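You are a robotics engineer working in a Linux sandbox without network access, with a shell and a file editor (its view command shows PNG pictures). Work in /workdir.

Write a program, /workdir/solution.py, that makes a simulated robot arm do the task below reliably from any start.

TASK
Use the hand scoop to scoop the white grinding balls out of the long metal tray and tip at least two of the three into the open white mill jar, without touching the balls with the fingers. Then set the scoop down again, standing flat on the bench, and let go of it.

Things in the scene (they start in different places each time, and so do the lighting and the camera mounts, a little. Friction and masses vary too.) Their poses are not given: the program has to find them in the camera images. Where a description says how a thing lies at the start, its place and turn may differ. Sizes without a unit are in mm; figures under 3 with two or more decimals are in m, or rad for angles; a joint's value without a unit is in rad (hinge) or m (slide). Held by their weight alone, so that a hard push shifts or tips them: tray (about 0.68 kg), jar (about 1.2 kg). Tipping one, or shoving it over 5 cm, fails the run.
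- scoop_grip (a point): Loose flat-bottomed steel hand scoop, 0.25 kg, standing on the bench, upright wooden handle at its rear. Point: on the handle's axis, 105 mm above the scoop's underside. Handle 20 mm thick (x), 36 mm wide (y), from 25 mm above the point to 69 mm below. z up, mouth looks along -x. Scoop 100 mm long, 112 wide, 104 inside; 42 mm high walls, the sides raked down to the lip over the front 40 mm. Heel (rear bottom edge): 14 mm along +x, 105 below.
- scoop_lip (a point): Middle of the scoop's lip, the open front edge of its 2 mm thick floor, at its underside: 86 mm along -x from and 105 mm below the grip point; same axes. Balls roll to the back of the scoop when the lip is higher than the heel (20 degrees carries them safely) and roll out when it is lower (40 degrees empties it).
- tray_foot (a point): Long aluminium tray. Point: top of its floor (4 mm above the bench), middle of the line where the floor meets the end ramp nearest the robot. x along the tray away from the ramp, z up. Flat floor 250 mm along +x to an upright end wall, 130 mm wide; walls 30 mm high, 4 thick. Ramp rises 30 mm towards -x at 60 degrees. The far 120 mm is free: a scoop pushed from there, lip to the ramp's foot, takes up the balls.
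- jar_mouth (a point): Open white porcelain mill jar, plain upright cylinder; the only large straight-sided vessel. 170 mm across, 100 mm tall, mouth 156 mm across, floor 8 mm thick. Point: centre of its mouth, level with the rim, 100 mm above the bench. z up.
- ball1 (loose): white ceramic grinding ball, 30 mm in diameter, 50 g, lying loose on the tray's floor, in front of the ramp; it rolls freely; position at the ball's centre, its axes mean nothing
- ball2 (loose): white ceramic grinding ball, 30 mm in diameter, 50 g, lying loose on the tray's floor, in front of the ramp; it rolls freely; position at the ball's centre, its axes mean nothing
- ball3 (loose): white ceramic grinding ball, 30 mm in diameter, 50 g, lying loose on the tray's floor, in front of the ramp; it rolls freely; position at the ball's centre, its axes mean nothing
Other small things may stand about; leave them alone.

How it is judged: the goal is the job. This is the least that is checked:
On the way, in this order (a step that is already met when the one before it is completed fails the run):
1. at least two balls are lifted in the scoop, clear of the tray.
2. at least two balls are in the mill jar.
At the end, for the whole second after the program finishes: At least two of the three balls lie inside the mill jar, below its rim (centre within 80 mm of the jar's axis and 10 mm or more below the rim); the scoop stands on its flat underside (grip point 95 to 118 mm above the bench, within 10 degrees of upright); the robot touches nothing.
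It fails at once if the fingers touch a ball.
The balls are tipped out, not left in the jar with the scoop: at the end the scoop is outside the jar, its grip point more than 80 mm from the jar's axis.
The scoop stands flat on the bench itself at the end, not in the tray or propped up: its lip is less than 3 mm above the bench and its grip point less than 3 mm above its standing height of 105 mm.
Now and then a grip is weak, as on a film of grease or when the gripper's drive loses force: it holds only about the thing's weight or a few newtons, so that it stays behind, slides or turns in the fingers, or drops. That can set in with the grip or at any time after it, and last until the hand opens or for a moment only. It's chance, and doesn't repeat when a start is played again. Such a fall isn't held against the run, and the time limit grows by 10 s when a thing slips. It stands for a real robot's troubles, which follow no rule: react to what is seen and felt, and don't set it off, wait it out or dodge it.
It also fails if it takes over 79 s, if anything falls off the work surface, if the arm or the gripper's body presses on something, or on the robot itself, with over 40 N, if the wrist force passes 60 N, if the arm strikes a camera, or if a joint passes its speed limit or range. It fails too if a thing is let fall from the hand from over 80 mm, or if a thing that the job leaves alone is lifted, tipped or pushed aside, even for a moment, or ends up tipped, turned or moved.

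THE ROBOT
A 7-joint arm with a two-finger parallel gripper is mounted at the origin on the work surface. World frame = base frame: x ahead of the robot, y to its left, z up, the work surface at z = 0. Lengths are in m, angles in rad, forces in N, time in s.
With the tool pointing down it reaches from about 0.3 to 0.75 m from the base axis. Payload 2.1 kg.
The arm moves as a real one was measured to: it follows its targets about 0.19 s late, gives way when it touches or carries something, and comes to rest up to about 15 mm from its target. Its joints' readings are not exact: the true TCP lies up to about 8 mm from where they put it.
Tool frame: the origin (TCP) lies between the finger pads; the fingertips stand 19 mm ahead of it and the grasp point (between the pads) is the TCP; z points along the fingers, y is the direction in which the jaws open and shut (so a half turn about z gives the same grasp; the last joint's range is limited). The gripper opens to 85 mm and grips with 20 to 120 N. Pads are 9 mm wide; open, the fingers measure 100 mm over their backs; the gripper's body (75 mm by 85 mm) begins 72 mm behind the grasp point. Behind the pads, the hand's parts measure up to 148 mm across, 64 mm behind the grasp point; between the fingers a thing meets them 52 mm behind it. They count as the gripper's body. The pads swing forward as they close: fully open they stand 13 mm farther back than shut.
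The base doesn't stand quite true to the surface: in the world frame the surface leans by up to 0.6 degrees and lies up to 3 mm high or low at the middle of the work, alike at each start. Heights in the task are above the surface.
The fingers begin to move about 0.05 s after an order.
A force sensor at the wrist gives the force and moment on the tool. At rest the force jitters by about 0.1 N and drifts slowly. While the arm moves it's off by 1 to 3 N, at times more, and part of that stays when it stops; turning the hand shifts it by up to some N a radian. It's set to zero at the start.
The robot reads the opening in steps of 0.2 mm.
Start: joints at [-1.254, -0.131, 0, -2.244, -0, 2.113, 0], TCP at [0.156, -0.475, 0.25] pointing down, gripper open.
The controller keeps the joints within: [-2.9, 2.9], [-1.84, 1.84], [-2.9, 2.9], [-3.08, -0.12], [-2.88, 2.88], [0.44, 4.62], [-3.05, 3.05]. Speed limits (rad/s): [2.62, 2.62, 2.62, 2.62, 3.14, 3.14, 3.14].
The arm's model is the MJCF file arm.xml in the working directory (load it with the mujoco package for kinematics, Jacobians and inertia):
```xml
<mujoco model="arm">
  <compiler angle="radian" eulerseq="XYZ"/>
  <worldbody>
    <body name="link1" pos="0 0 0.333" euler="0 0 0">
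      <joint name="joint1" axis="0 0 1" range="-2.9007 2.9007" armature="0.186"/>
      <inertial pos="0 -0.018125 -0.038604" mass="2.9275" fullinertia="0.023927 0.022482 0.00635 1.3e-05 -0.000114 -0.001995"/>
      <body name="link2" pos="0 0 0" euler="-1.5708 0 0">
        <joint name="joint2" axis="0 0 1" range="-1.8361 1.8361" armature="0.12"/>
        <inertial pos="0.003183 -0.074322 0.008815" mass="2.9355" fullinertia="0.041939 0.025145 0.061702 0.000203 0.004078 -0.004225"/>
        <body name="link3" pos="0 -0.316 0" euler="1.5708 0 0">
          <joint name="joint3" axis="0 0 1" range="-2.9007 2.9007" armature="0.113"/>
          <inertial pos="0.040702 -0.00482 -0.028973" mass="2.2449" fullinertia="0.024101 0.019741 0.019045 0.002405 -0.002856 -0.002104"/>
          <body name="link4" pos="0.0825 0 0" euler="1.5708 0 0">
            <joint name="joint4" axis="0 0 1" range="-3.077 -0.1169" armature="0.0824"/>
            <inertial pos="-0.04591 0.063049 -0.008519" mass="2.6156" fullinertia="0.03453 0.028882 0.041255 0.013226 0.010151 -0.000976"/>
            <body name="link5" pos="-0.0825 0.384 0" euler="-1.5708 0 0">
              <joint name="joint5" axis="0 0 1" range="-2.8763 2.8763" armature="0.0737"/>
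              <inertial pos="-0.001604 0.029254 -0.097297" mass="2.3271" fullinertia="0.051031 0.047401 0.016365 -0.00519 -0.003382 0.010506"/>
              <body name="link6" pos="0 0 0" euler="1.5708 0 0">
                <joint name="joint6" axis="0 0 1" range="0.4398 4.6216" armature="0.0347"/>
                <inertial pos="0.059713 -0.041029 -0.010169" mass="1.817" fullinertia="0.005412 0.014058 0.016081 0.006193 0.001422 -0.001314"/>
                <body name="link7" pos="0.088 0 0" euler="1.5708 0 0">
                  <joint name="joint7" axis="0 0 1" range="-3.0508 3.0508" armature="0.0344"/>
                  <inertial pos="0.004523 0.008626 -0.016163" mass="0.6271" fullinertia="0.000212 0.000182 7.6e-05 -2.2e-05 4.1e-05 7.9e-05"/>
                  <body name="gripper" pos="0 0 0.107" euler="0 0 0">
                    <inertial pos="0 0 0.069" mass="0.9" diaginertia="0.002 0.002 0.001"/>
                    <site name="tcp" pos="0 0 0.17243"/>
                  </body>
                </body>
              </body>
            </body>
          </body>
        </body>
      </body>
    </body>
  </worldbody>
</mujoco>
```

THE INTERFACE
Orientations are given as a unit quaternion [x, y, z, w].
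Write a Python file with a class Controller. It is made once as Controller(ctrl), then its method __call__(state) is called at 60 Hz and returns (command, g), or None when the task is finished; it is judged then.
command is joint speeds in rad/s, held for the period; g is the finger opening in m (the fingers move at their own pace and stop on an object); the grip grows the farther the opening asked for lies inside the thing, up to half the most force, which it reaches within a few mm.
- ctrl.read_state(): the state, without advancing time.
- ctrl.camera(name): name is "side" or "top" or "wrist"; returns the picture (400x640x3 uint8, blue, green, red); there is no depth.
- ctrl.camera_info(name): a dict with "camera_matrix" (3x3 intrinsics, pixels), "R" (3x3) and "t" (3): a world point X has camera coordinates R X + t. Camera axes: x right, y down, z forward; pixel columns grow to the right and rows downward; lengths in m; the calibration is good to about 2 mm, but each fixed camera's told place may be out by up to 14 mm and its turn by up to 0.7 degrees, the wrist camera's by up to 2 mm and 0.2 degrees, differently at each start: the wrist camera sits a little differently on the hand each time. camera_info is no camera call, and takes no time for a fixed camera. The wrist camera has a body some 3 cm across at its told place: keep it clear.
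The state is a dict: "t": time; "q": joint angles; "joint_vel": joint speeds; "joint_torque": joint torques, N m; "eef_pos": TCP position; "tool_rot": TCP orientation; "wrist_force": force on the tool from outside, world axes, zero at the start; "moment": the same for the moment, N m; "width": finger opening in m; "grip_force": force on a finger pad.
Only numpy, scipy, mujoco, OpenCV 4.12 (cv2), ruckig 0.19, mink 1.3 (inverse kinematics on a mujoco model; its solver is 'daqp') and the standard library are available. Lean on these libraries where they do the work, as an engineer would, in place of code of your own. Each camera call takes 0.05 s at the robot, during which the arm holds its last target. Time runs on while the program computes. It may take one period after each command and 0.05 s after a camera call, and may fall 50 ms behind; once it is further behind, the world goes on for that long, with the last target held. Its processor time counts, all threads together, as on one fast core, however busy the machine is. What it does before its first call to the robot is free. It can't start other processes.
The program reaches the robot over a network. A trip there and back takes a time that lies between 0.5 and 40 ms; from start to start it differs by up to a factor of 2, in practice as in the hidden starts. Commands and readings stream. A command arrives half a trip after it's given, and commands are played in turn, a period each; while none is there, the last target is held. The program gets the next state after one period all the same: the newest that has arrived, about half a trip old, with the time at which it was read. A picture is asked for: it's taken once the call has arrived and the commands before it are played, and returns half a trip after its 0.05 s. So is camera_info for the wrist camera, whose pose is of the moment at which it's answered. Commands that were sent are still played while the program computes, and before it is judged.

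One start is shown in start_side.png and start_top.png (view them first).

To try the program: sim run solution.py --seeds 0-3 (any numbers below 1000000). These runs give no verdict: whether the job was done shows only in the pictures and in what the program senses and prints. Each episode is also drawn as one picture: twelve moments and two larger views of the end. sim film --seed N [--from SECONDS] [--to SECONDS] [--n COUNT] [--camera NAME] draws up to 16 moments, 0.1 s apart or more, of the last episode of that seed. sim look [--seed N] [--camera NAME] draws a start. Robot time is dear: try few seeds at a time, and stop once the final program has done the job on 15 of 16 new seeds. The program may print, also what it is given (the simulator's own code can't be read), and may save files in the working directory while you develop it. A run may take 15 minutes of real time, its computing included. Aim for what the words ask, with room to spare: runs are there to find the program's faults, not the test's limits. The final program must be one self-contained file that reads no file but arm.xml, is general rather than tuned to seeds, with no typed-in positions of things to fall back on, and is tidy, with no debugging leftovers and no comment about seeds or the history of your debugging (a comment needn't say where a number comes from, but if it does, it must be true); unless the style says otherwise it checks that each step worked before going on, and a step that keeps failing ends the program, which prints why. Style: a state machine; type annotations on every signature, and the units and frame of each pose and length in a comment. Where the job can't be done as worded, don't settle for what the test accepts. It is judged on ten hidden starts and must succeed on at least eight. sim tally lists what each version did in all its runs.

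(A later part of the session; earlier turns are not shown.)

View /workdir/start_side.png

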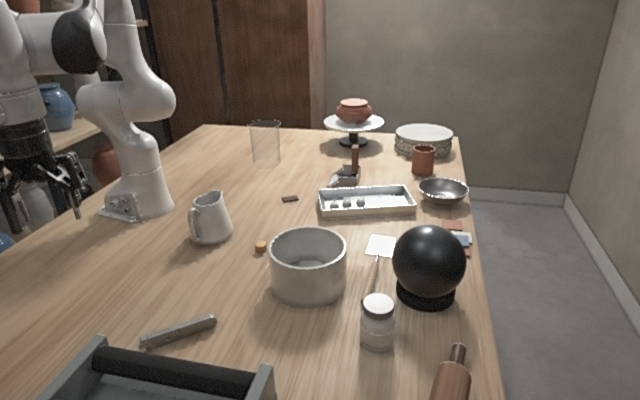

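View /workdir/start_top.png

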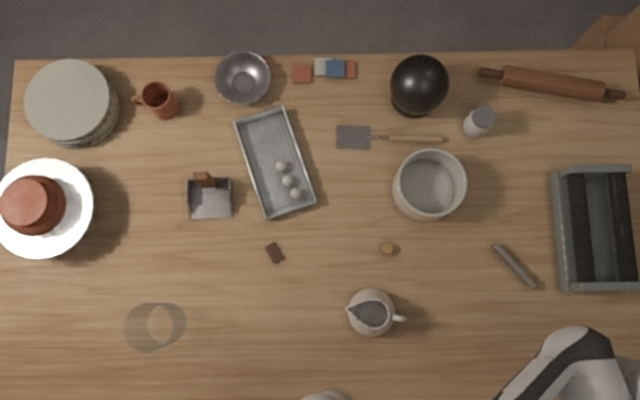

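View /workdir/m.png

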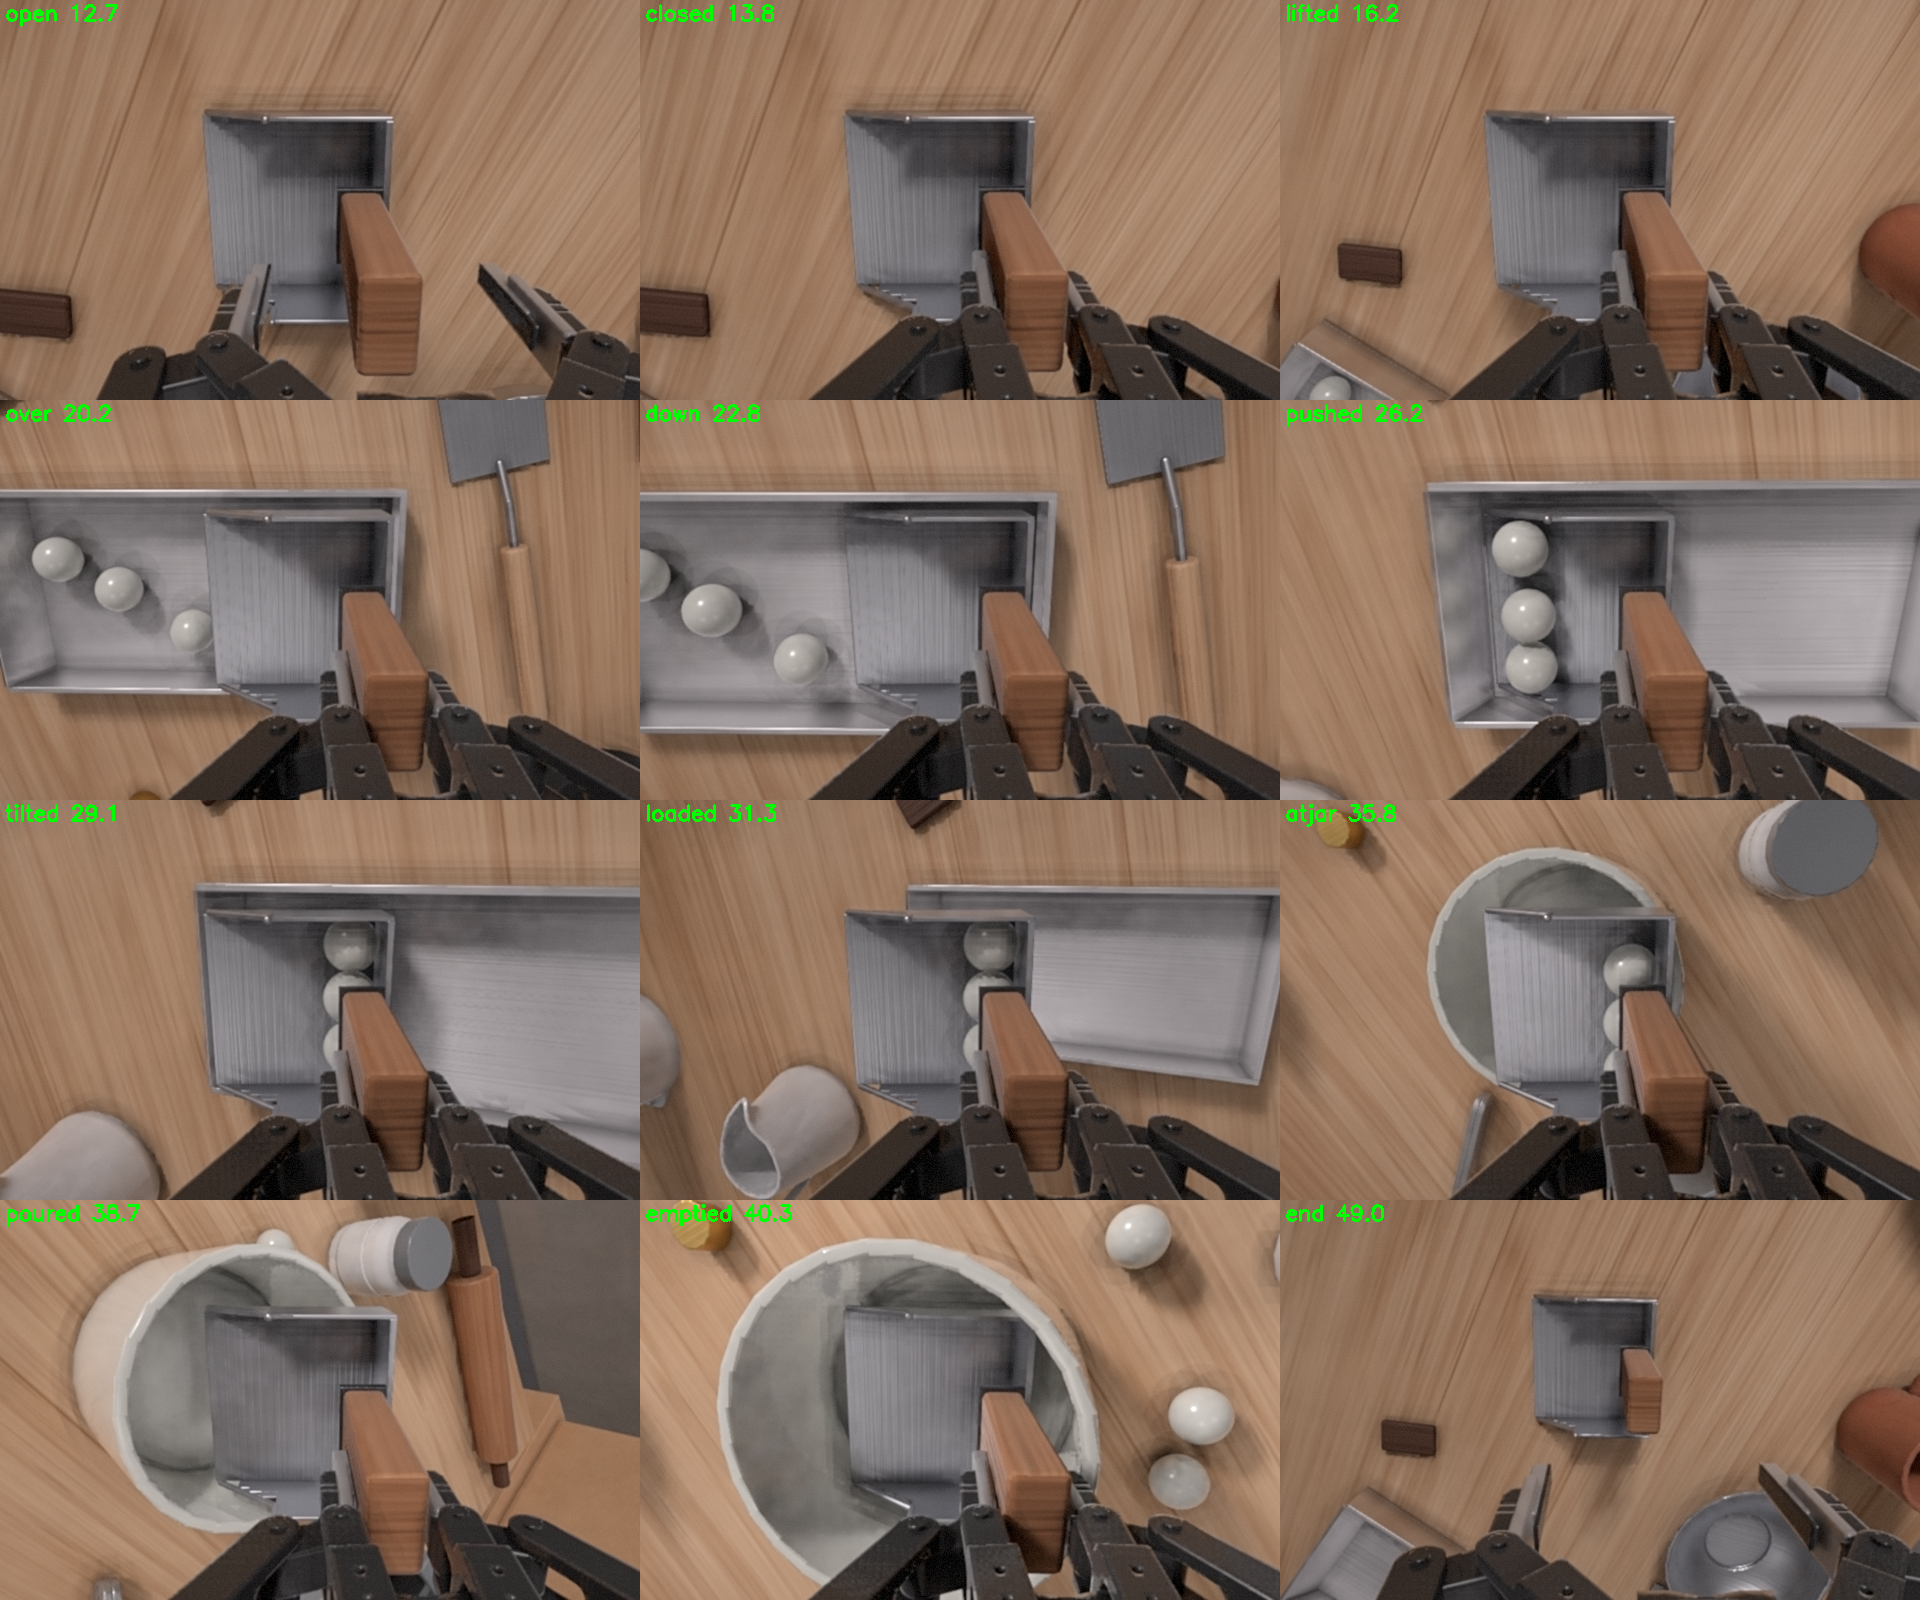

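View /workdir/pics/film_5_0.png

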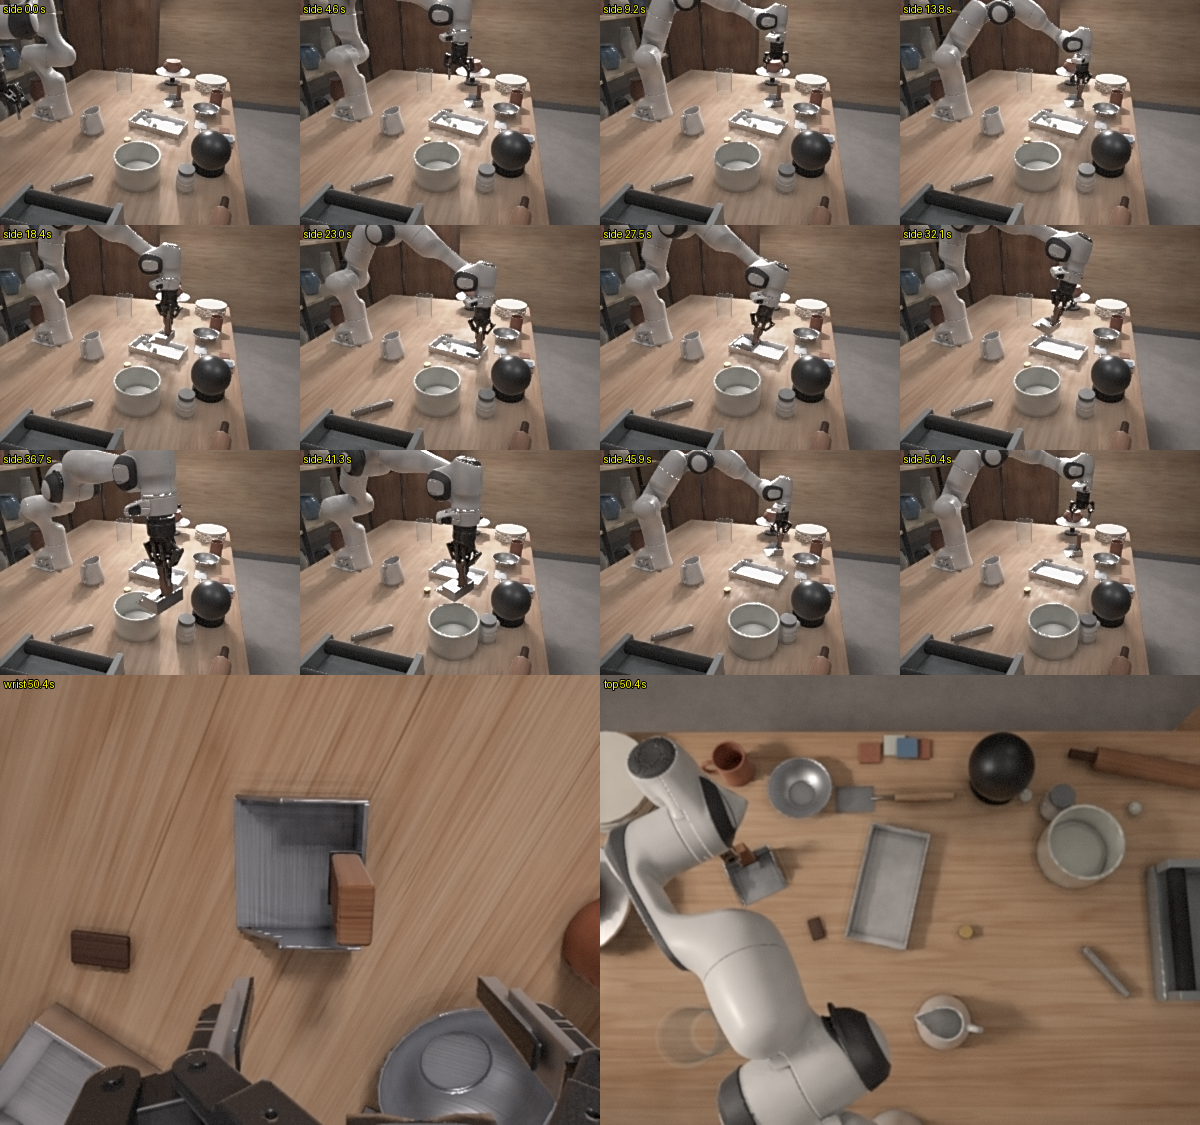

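```bash
cd /workdir; cat > dev/ident.py <<'E'
import pickle,numpy as np,mujoco
from scipy.optimize import least_squares
from scipy.ndimage import gaussian_filter1d as gf
np.set_printoptions(precision=3,suppress=True,linewidth=170)
m=mujoco.MjModel.from_xml_path('arm.xml'); d=mujoco.MjData(m)
for f,tmax in (('p1_364571',99),('p1_284552',99),('p2_364571',12),('p2_284552',11)):
    log,p=pickle.load(open(f'data/{f}.pk','rb')); log=[l for l in log if l['t']<tmax]
    q=np.array([l['q'] for l in log]); qc=np.array([l['qc'] for l in log]); v=np.array([l['joint_vel'] for l in log]); tau=np.array([l['joint_torque'] for l in log])
    v=gf(v,1,axis=0); acc=np.gradient(gf(v,2,axis=0),axis=0)*60
    J=[];G=[];MA=[]
    for a,b,c in zip(q,v,acc):
        d.qpos[:]=a; d.qvel[:]=0; mujoco.mj_forward(m,d); j=np.zeros((6,7)); mujoco.mj_jacSite(m,d,j[:3],j[3:],0); J.append(j); G.append(d.qfrc_bias.copy()); M=np.zeros((7,7)); mujoco.mj_fullM(m,d,M) if False else None; r=np.zeros(7); mujoco.mj_mulM(m,d,r,c); MA.append(r)
    J=np.array(J);G=np.array(G);MA=np.array(MA)
    print(f)
    e=np.roll(qc,2,0)-q
    for j in range(7):
        k=abs(v[:,j])>.03
        if k.sum()<20: continue
        A=np.c_[v[k,j],np.sign(v[k,j]),np.ones(k.sum()),acc[k,j]]; x=np.linalg.lstsq(A,e[k,j],rcond=None)[0]; print(' j',j,x,'rms',np.std(A@x-e[k,j]).round(4),k.sum())
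    for lag in (1,2,3,4):
        e=np.roll(qc,lag,0)-q; I=np.eye(7)
        cols=[e*I[j] for j in range(7)]+[-v*I[j] for j in range(7)]
        for s in (slice(0,3),slice(3,6)):
            JJ=np.einsum('nij,nik->njk',J[:,s],J[:,s]); cols+=[np.einsum('njk,nk->nj',JJ,e),-np.einsum('njk,nk->nj',JJ,v)]
        cols+=[np.ones_like(e)*I[j] for j in range(7)]
        A=np.stack([c[5:].ravel() for c in cols],1); y=(tau-G)[5:].ravel(); x=np.linalg.lstsq(A,y,rcond=None)[0]; print(lag,x[:18].round(1),np.std(A@x-y).round(3))
E
python3 dev/ident.py
```

```text
p1_364571
 j 0 [0.169 0.011 0.004 0.017] rms 0.0042 431
 j 1 [ 0.236  0.021 -0.003  0.025] rms 0.0062 351
 j 2 [ 0.092 -0.004 -0.009  0.012] rms 0.0022 34
 j 3 [0.246 0.025 0.002 0.019] rms 0.0117 406
 j 5 [ 0.151  0.026 -0.016  0.02 ] rms 0.0073 246
 j 6 [ 0.188  0.02  -0.     0.014] rms 0.0053 773
1 [  36.9   40.9   45.7   20.5 -821.7   26.9    5.1    7.8    9.6   -5.5    6.2   -1.4    5.1    0.9  152.9   21.1    4.3    0.8] 0.267
2 [  41.2   42.3   44.8   21.8 -822.7   27.9    6.4    8.1    9.4   -5.1    6.4   -1.     5.1    1.1  178.5   23.2    5.5    1. ] 0.238
3 [  45.5   43.2   43.8   22.8 -824.2   28.9    8.1    8.1    9.1   -4.6    6.6   -0.3    5.     1.3  209.9   25.4    6.9    1.2] 0.209
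4 [  49.5   43.7   42.7   23.6 -822.    30.1   10.     8.     8.7   -3.8    6.7    0.7    4.9    1.5  247.8   27.6    8.4    1.3] 0.184
p1_284552
 j 0 [0.153 0.006 0.006 0.016] rms 0.0022 379
 j 1 [ 0.211  0.019 -0.003  0.024] rms 0.006 255
 j 2 [-0.01   0.003 -0.01   0.015] rms 0.0009 21
 j 3 [0.161 0.033 0.002 0.015] rms 0.008 238
 j 5 [ 0.18   0.011 -0.018  0.015] rms 0.0053 191
 j 6 [ 0.189  0.017 -0.002  0.011] rms 0.0046 803
1 [  30.5   51.6  115.7   18.4 -255.8   22.6    6.2    6.3   11.9   -1.5    4.7   16.8    4.     1.1  159.3   20.1    6.     1.1] 0.197
2 [  38.7   52.8  122.2   18.4 -268.5   22.5    8.1    7.2   11.6    1.1    4.7   16.7    3.8    1.4  177.    20.6    7.2    1.2] 0.177
3 [  50.4   53.7  131.7   18.2 -285.5   22.1   10.2    8.4   11.2    4.2    4.6   16.3    3.5    1.7  195.4   20.7    8.4    1.3] 0.16
4 [  66.7   54.4  144.2   17.8 -301.6   21.6   12.3    9.9   10.6    7.9    4.4   15.7    3.2    1.9  213.8   20.3    9.3    1.3] 0.15
p2_364571
 j 0 [0.159 0.006 0.011 0.018] rms 0.005 220
 j 1 [ 0.244  0.021 -0.008  0.025] rms 0.0092 390
 j 2 [ 0.07  -0.003 -0.009  0.01 ] rms 0.0023 61
 j 3 [0.25  0.026 0.002 0.022] rms 0.0118 447
 j 4 [ 0.114  0.018 -0.002  0.022] rms 0.0002 23
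 j 5 [ 0.249  0.018 -0.01   0.02 ] rms 0.0099 317
 j 6 [ 0.185  0.02  -0.003  0.015] rms 0.0114 248
1 [ 31.   35.6  90.9   2.9  42.9  25.5   6.3   6.6   7.6  -3.7   1.3  25.4   3.8   1.1 165.9  22.2   1.9   0.2] 0.402
2 [ 36.6  39.4  86.5   4.7  42.8  28.2   7.9   7.1   8.2  -2.8   1.9  26.1   4.1   1.3 189.1  24.    1.7   0.1] 0.371
3 [ 44.1  43.6  82.7   6.9  42.6  31.1   9.7   7.8   8.9  -1.6   2.6  26.5   4.3   1.6 216.   25.6   1.3   0. ] 0.34
4 [ 54.6  48.1  80.1   9.6  42.2  34.1  11.6   8.8   9.6  -0.1   3.4  26.5   4.4   1.7 246.4  26.8   0.6  -0.1] 0.314
p2_284552
 j 0 [0.17  0.01  0.007 0.015] rms 0.0072 340
 j 1 [ 0.232  0.02  -0.005  0.026] rms 0.0146 391
 j 2 [ 0.187 -0.011 -0.004  0.013] rms 0.0114 125
 j 3 [ 0.228  0.024 -0.     0.019] rms 0.0148 395
 j 4 [-0.182  0.027 -0.002  0.002] rms 0.0028 46
 j 5 [ 0.128  0.022 -0.01   0.014] rms 0.018 245
 j 6 [0.174 0.012 0.004 0.015] rms 0.0095 271
1 [ 16.5  28.2  54.    2.3  30.4  22.4   6.5   4.1   5.7   8.    1.7   9.9   5.2   1.2 205.3  26.   16.6   2.7] 0.584
2 [ 23.6  32.2  50.6   3.4  29.9  26.    7.3   5.1   6.5   7.    2.    9.3   5.9   1.2 231.   27.9  16.4   2.4] 0.524
3 [ 33.9  37.   47.2   5.   29.1  29.8   8.3   6.3   7.4   5.8   2.4   8.6   6.5   1.3 258.6  29.3  16.1   2. ] 0.462
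4 [ 48.2  42.9  43.7   7.1  28.1  33.5   9.3   7.8   8.5   4.3   2.9   7.7   6.9   1.3 287.3  30.   15.9   1.7] 0.406
```

```bash
cd /workdir; cat > dev/plant.py <<'E'
"""Local stand-in for the arm (hybrid impedance + friction), fitted to logs."""
import pickle,numpy as np,mujoco
class Plant:
    def __init__(s,x,q0):
        s.m=mujoco.MjModel.from_xml_path('/workdir/arm.xml'); s.m.opt.timestep=1/240; s.m.opt.gravity[:]=0; s.m.opt.integrator=3; s.d=mujoco.MjData(s.m)
        s.Kq=np.array([40,30,50,25,35,25,10.])*x[0]; s.m.dof_damping[:]=np.array([4,6,5,5,3,2,1.])*x[1]
        s.Kx=np.r_[[x[2]]*3,[x[3]]*3]; s.Dx=np.r_[[x[4]]*3,[x[5]]*3]; s.m.dof_frictionloss[:]=x[6:13]; s.off=np.array(x[13:20]); s.m.dof_solimp[:,:2]=.99;s.m.dof_solref[:,0]=.01
        s.d.qpos[:]=q0; mujoco.mj_forward(s.m,s.d); s.J=np.zeros((6,7)); s.F=np.zeros(6)
    def step(s,qc):
        d=s.d; J=s.J; mujoco.mj_jacSite(s.m,d,J[:3],J[3:],0); K=np.diag(s.Kq)+J.T@(s.Kx[:,None]*J); D=J.T@(s.Dx[:,None]*J); o=s.off+J.T@s.F
        for i in range(4):
            d.qfrc_applied[:]=K@(qc-d.qpos)-D@d.qvel+o; mujoco.mj_step(s.m,d)
if __name__=='__main__':
    from scipy.optimize import least_squares
    np.set_printoptions(precision=3,suppress=True,linewidth=170)
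    for fs in ((('p1_364571',16),('p2_364571',12)),(('p1_284552',16),('p2_284552',9))):
        L=[]
        for f,tm in fs:
            log=[l for l in pickle.load(open(f'data/{f}.pk','rb'))[0] if l['t']<tm]; L.append((np.array([l['q'] for l in log]),np.array([l['qc'] for l in log])))
        def res(x):
            out=[]
            for q,qc in L:
                P=Plant(x,q[0]); k=np.arange(len(q)); c=np.stack([np.interp(k-x[20],k,qc[:,j]) for j in range(7)],1)
                for a,b in zip(q,c): out.append(P.d.qpos-a); P.step(b)
            return np.ravel(out)*1e3
        x0=np.r_[1,1,400,15,37,2,.5,1,.5,1,.5,.4,.3,[0.01]*7,2]
        r=least_squares(res,x0,diff_step=1e-2,x_scale=np.maximum(abs(x0),.3),max_nfev=15,bounds=(np.r_[[0]*13,[-2]*7,0],np.inf)); print(list(r.x.round(2)),r.fun.reshape(-1,7).std(0))
E
time python3 dev/plant.py | sed 's/np.float64//g'
```

```text
[(1.85), (1.89), (403.52), (28.78), (31.94), (3.72), (1.66), (1.39), (1.04), (1.38), (1.94), (1.2), (0.68), (0.05), (1.08), (0.65), (-0.74), (-0.2), (0.23), (-0.01), (6.44)] [2.719 2.59  2.729 3.01  1.583 1.416 2.225]
[(2.2), (2.05), (432.34), (41.37), (25.58), (4.33), (1.57), (1.42), (0.67), (1.72), (2.18), (1.49), (0.95), (0.06), (1.17), (0.82), (-0.66), (0.1), (0.35), (-0.02), (6.87)] [3.081 2.139 3.723 2.25  1.656 1.185 2.981]

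real	0m26.644s
user	0m38.022s
sys	0m0.104s
```

```bash
cd /workdir; cat > dev/tune.py <<'E'
import sys; sys.path.insert(0,'dev')
from plant import *
import mink
from collections import deque
from scipy.spatial.transform import Rotation as Ro
np.set_printoptions(precision=1,suppress=True,linewidth=170)
XA=[1.85,1.89,403,28.8,32,3.7,1.66,1.39,1.04,1.38,1.94,1.2,.68,.05,1.08,.65,-.74,-.2,.23,0]
XB=[2.2,2.05,432,41,25,4.3,1.2,1.1,.67,1.3,1.6,1.1,.7,.06,1.17,.82,-.66,.1,.35,0]
log=[l for l in pickle.load(open('data/p2_364571.pk','rb'))[0] if l['t']<32.5]
m=mujoco.MjModel.from_xml_path('arm.xml'); cfg=mink.Configuration(m); cfg.update(log[0]['q']); d=mujoco.MjData(m)
task=mink.FrameTask('tcp','site',1.,0.5,lm_damping=1e-4); post=mink.PostureTask(m,np.array([0,0,2e-2,0,0,0,0.])); post.set_target(np.zeros(7))
Q=[];JJ=[]
for l in log:
    task.set_target(mink.SE3.from_matrix(l['ref'])); cfg.integrate_inplace(mink.solve_ik(cfg,[task,post],1/60,'daqp',1e-6),1/60); Q.append(cfg.q.copy())
    J=np.zeros((6,7)); mujoco.mj_jacSite(m,cfg.data,J[:3],J[3:],0); JJ.append(J)
Q=np.array(Q); V=np.gradient(Q,axis=0)*60
still=np.array([abs(V[max(0,i-25):i+1]).max()<.01 for i in range(len(Q))])
Kq=np.array([80,60,100,50,70,50,20.]);Kx=np.r_[[400]*3,[30]*3]; FR=np.array([1.6,1.4,.9,1.5,2,1.3,.75])
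def run(x,dl,ff,ki,kp,h,lag=12,trimsign=1,mv=1):
    P=Plant(x,Q[0]); buf=deque([Q[0]]*(dl+1),dl+1); trim=np.zeros(7); play=Q[0].copy(); E=[]; 
    for i,(q,J) in enumerate(zip(Q,JJ)):
        e=Q[max(0,i-lag)]-P.d.qpos; E.append(J@e)
        trim+=ki*e/60/(1+mv*abs(V[max(0,i-lag):i+1]).max()/.2); g=q+trim*trimsign
        play=np.clip(play,g-h,g+h); sg=(g-play)/h
        buf.append(q+trim+kp*e+ff*np.linalg.solve(np.diag(Kq)+J.T@(Kx[:,None]*J),FR*sg)); P.step(buf[0])
    E=np.array(E)*1e3; p=np.linalg.norm(E[:,:3],axis=1); r=np.linalg.norm(E[:,3:],axis=1)
    return np.array([p[still].mean(),p[still].max(),r[still].mean(),r[still].max(),p[700:].mean(),p[700:].max(),r[700:].max()])
for a in [(0,2.5,0,.002,12,0,0),(0,2.5,0,.002,12,0,1),(0,3,.5,.002,12,0,1),(.8,0,0,.002),(.8,1.5,0,.002,12,0),(.8,1.5,0,.002),(.8,1.5,0,.005),(.8,2,.3,.003),(.8,2,.3,.003,12,0),(.8,2.5,.5,.003,12,0),(.7,2.5,.5,.003),(.7,2.5,.5,.006),(.7,2.5,.5,.003,13),(.7,3,.7,.003,12,1,.5),(.7,3,.7,.003,12,0,.5)]:
    print(a,run(XA,6,*a),run(XB,8,*a))
E
python3 dev/tune.py
```

```text
(0, 2.5, 0, 0.002, 12, 0, 0) [ 5.5 16.2  9.8 33.2  5.4 19.3 41.8] [ 5.7 19.5  9.8 50.6  5.8 20.2 35.1]
(0, 2.5, 0, 0.002, 12, 0, 1) [ 2.2  5.3  5.3 20.1  4.5 22.8 44.9] [ 2.8  7.3  5.5 20.1  4.7 24.5 41.1]
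(0, 3, 0.5, 0.002, 12, 0, 1) [ 1.4  3.4  3.2 13.3  3.3 18.5 33.1] [ 1.9  6.   3.7 11.1  3.5 20.5 28.8]
(0.8, 0, 0, 0.002) [ 4.3  7.5  4.6  7.9  4.6 14.2 20.5] [ 4.7  7.9  4.6  8.5  5.2 16.9 24.8]
(0.8, 1.5, 0, 0.002, 12, 0) [ 2.7  7.8  5.1 13.9  3.9 18.9 24.6] [ 3.6  9.1  7.3 19.   4.7 21.4 18.6]
(0.8, 1.5, 0, 0.002) [ 1.8  5.   2.7  6.9  3.1 17.1 19.5] [ 2.3  5.7  4.1 11.5  3.7 20.  25.9]
(0.8, 1.5, 0, 0.005) [ 2.   5.8  3.6  8.2  3.3 16.9 21. ] [ 2.3  6.6  4.5 10.2  3.8 19.5 23.7]
(0.8, 2, 0.3, 0.003) [ 1.5  3.9  2.6  6.6  2.7 15.7 17.4] [ 2.3  6.5  3.5  9.   3.5 17.6 17.1]
(0.8, 2, 0.3, 0.003, 12, 0) [ 2.9  6.9  4.  13.3  3.5 15.8 20.6] [ 2.9  8.1  6.3 18.6  3.9 18.1 18.2]
(0.8, 2.5, 0.5, 0.003, 12, 0) [ 2.5  6.4  3.8 15.8  3.1 14.8 18.2] [ 2.1  8.1  6.3 17.6  3.4 16.1 17.6]
(0.7, 2.5, 0.5, 0.003) [ 1.2  4.2  2.4  6.1  2.4 15.2 19.1] [ 2.4  8.4  3.2  8.6  3.2 17.1 16.4]
(0.7, 2.5, 0.5, 0.006) [ 1.5  4.8  2.6  7.7  2.6 14.9 18.8] [ 2.2  6.8  3.7 11.4  3.1 17.4 19.7]
(0.7, 2.5, 0.5, 0.003, 13) [ 1.2  3.5  2.1  5.7  2.1 12.8 17.8] [ 2.2  7.3  3.6 11.3  2.7 14.6 12.1]
(0.7, 3, 0.7, 0.003, 12, 1, 0.5) [ 1.2  5.3  2.4  6.4  2.2 14.6 18.3] [ 3.9 11.1  3.8 10.8  4.  15.9 12.3]
(0.7, 3, 0.7, 0.003, 12, 0, 0.5) [ 2.1  6.9  4.1 14.7  2.8 13.8 17.9] [ 2.1  8.7  5.9 19.8  3.2 16.3 15.4]
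```

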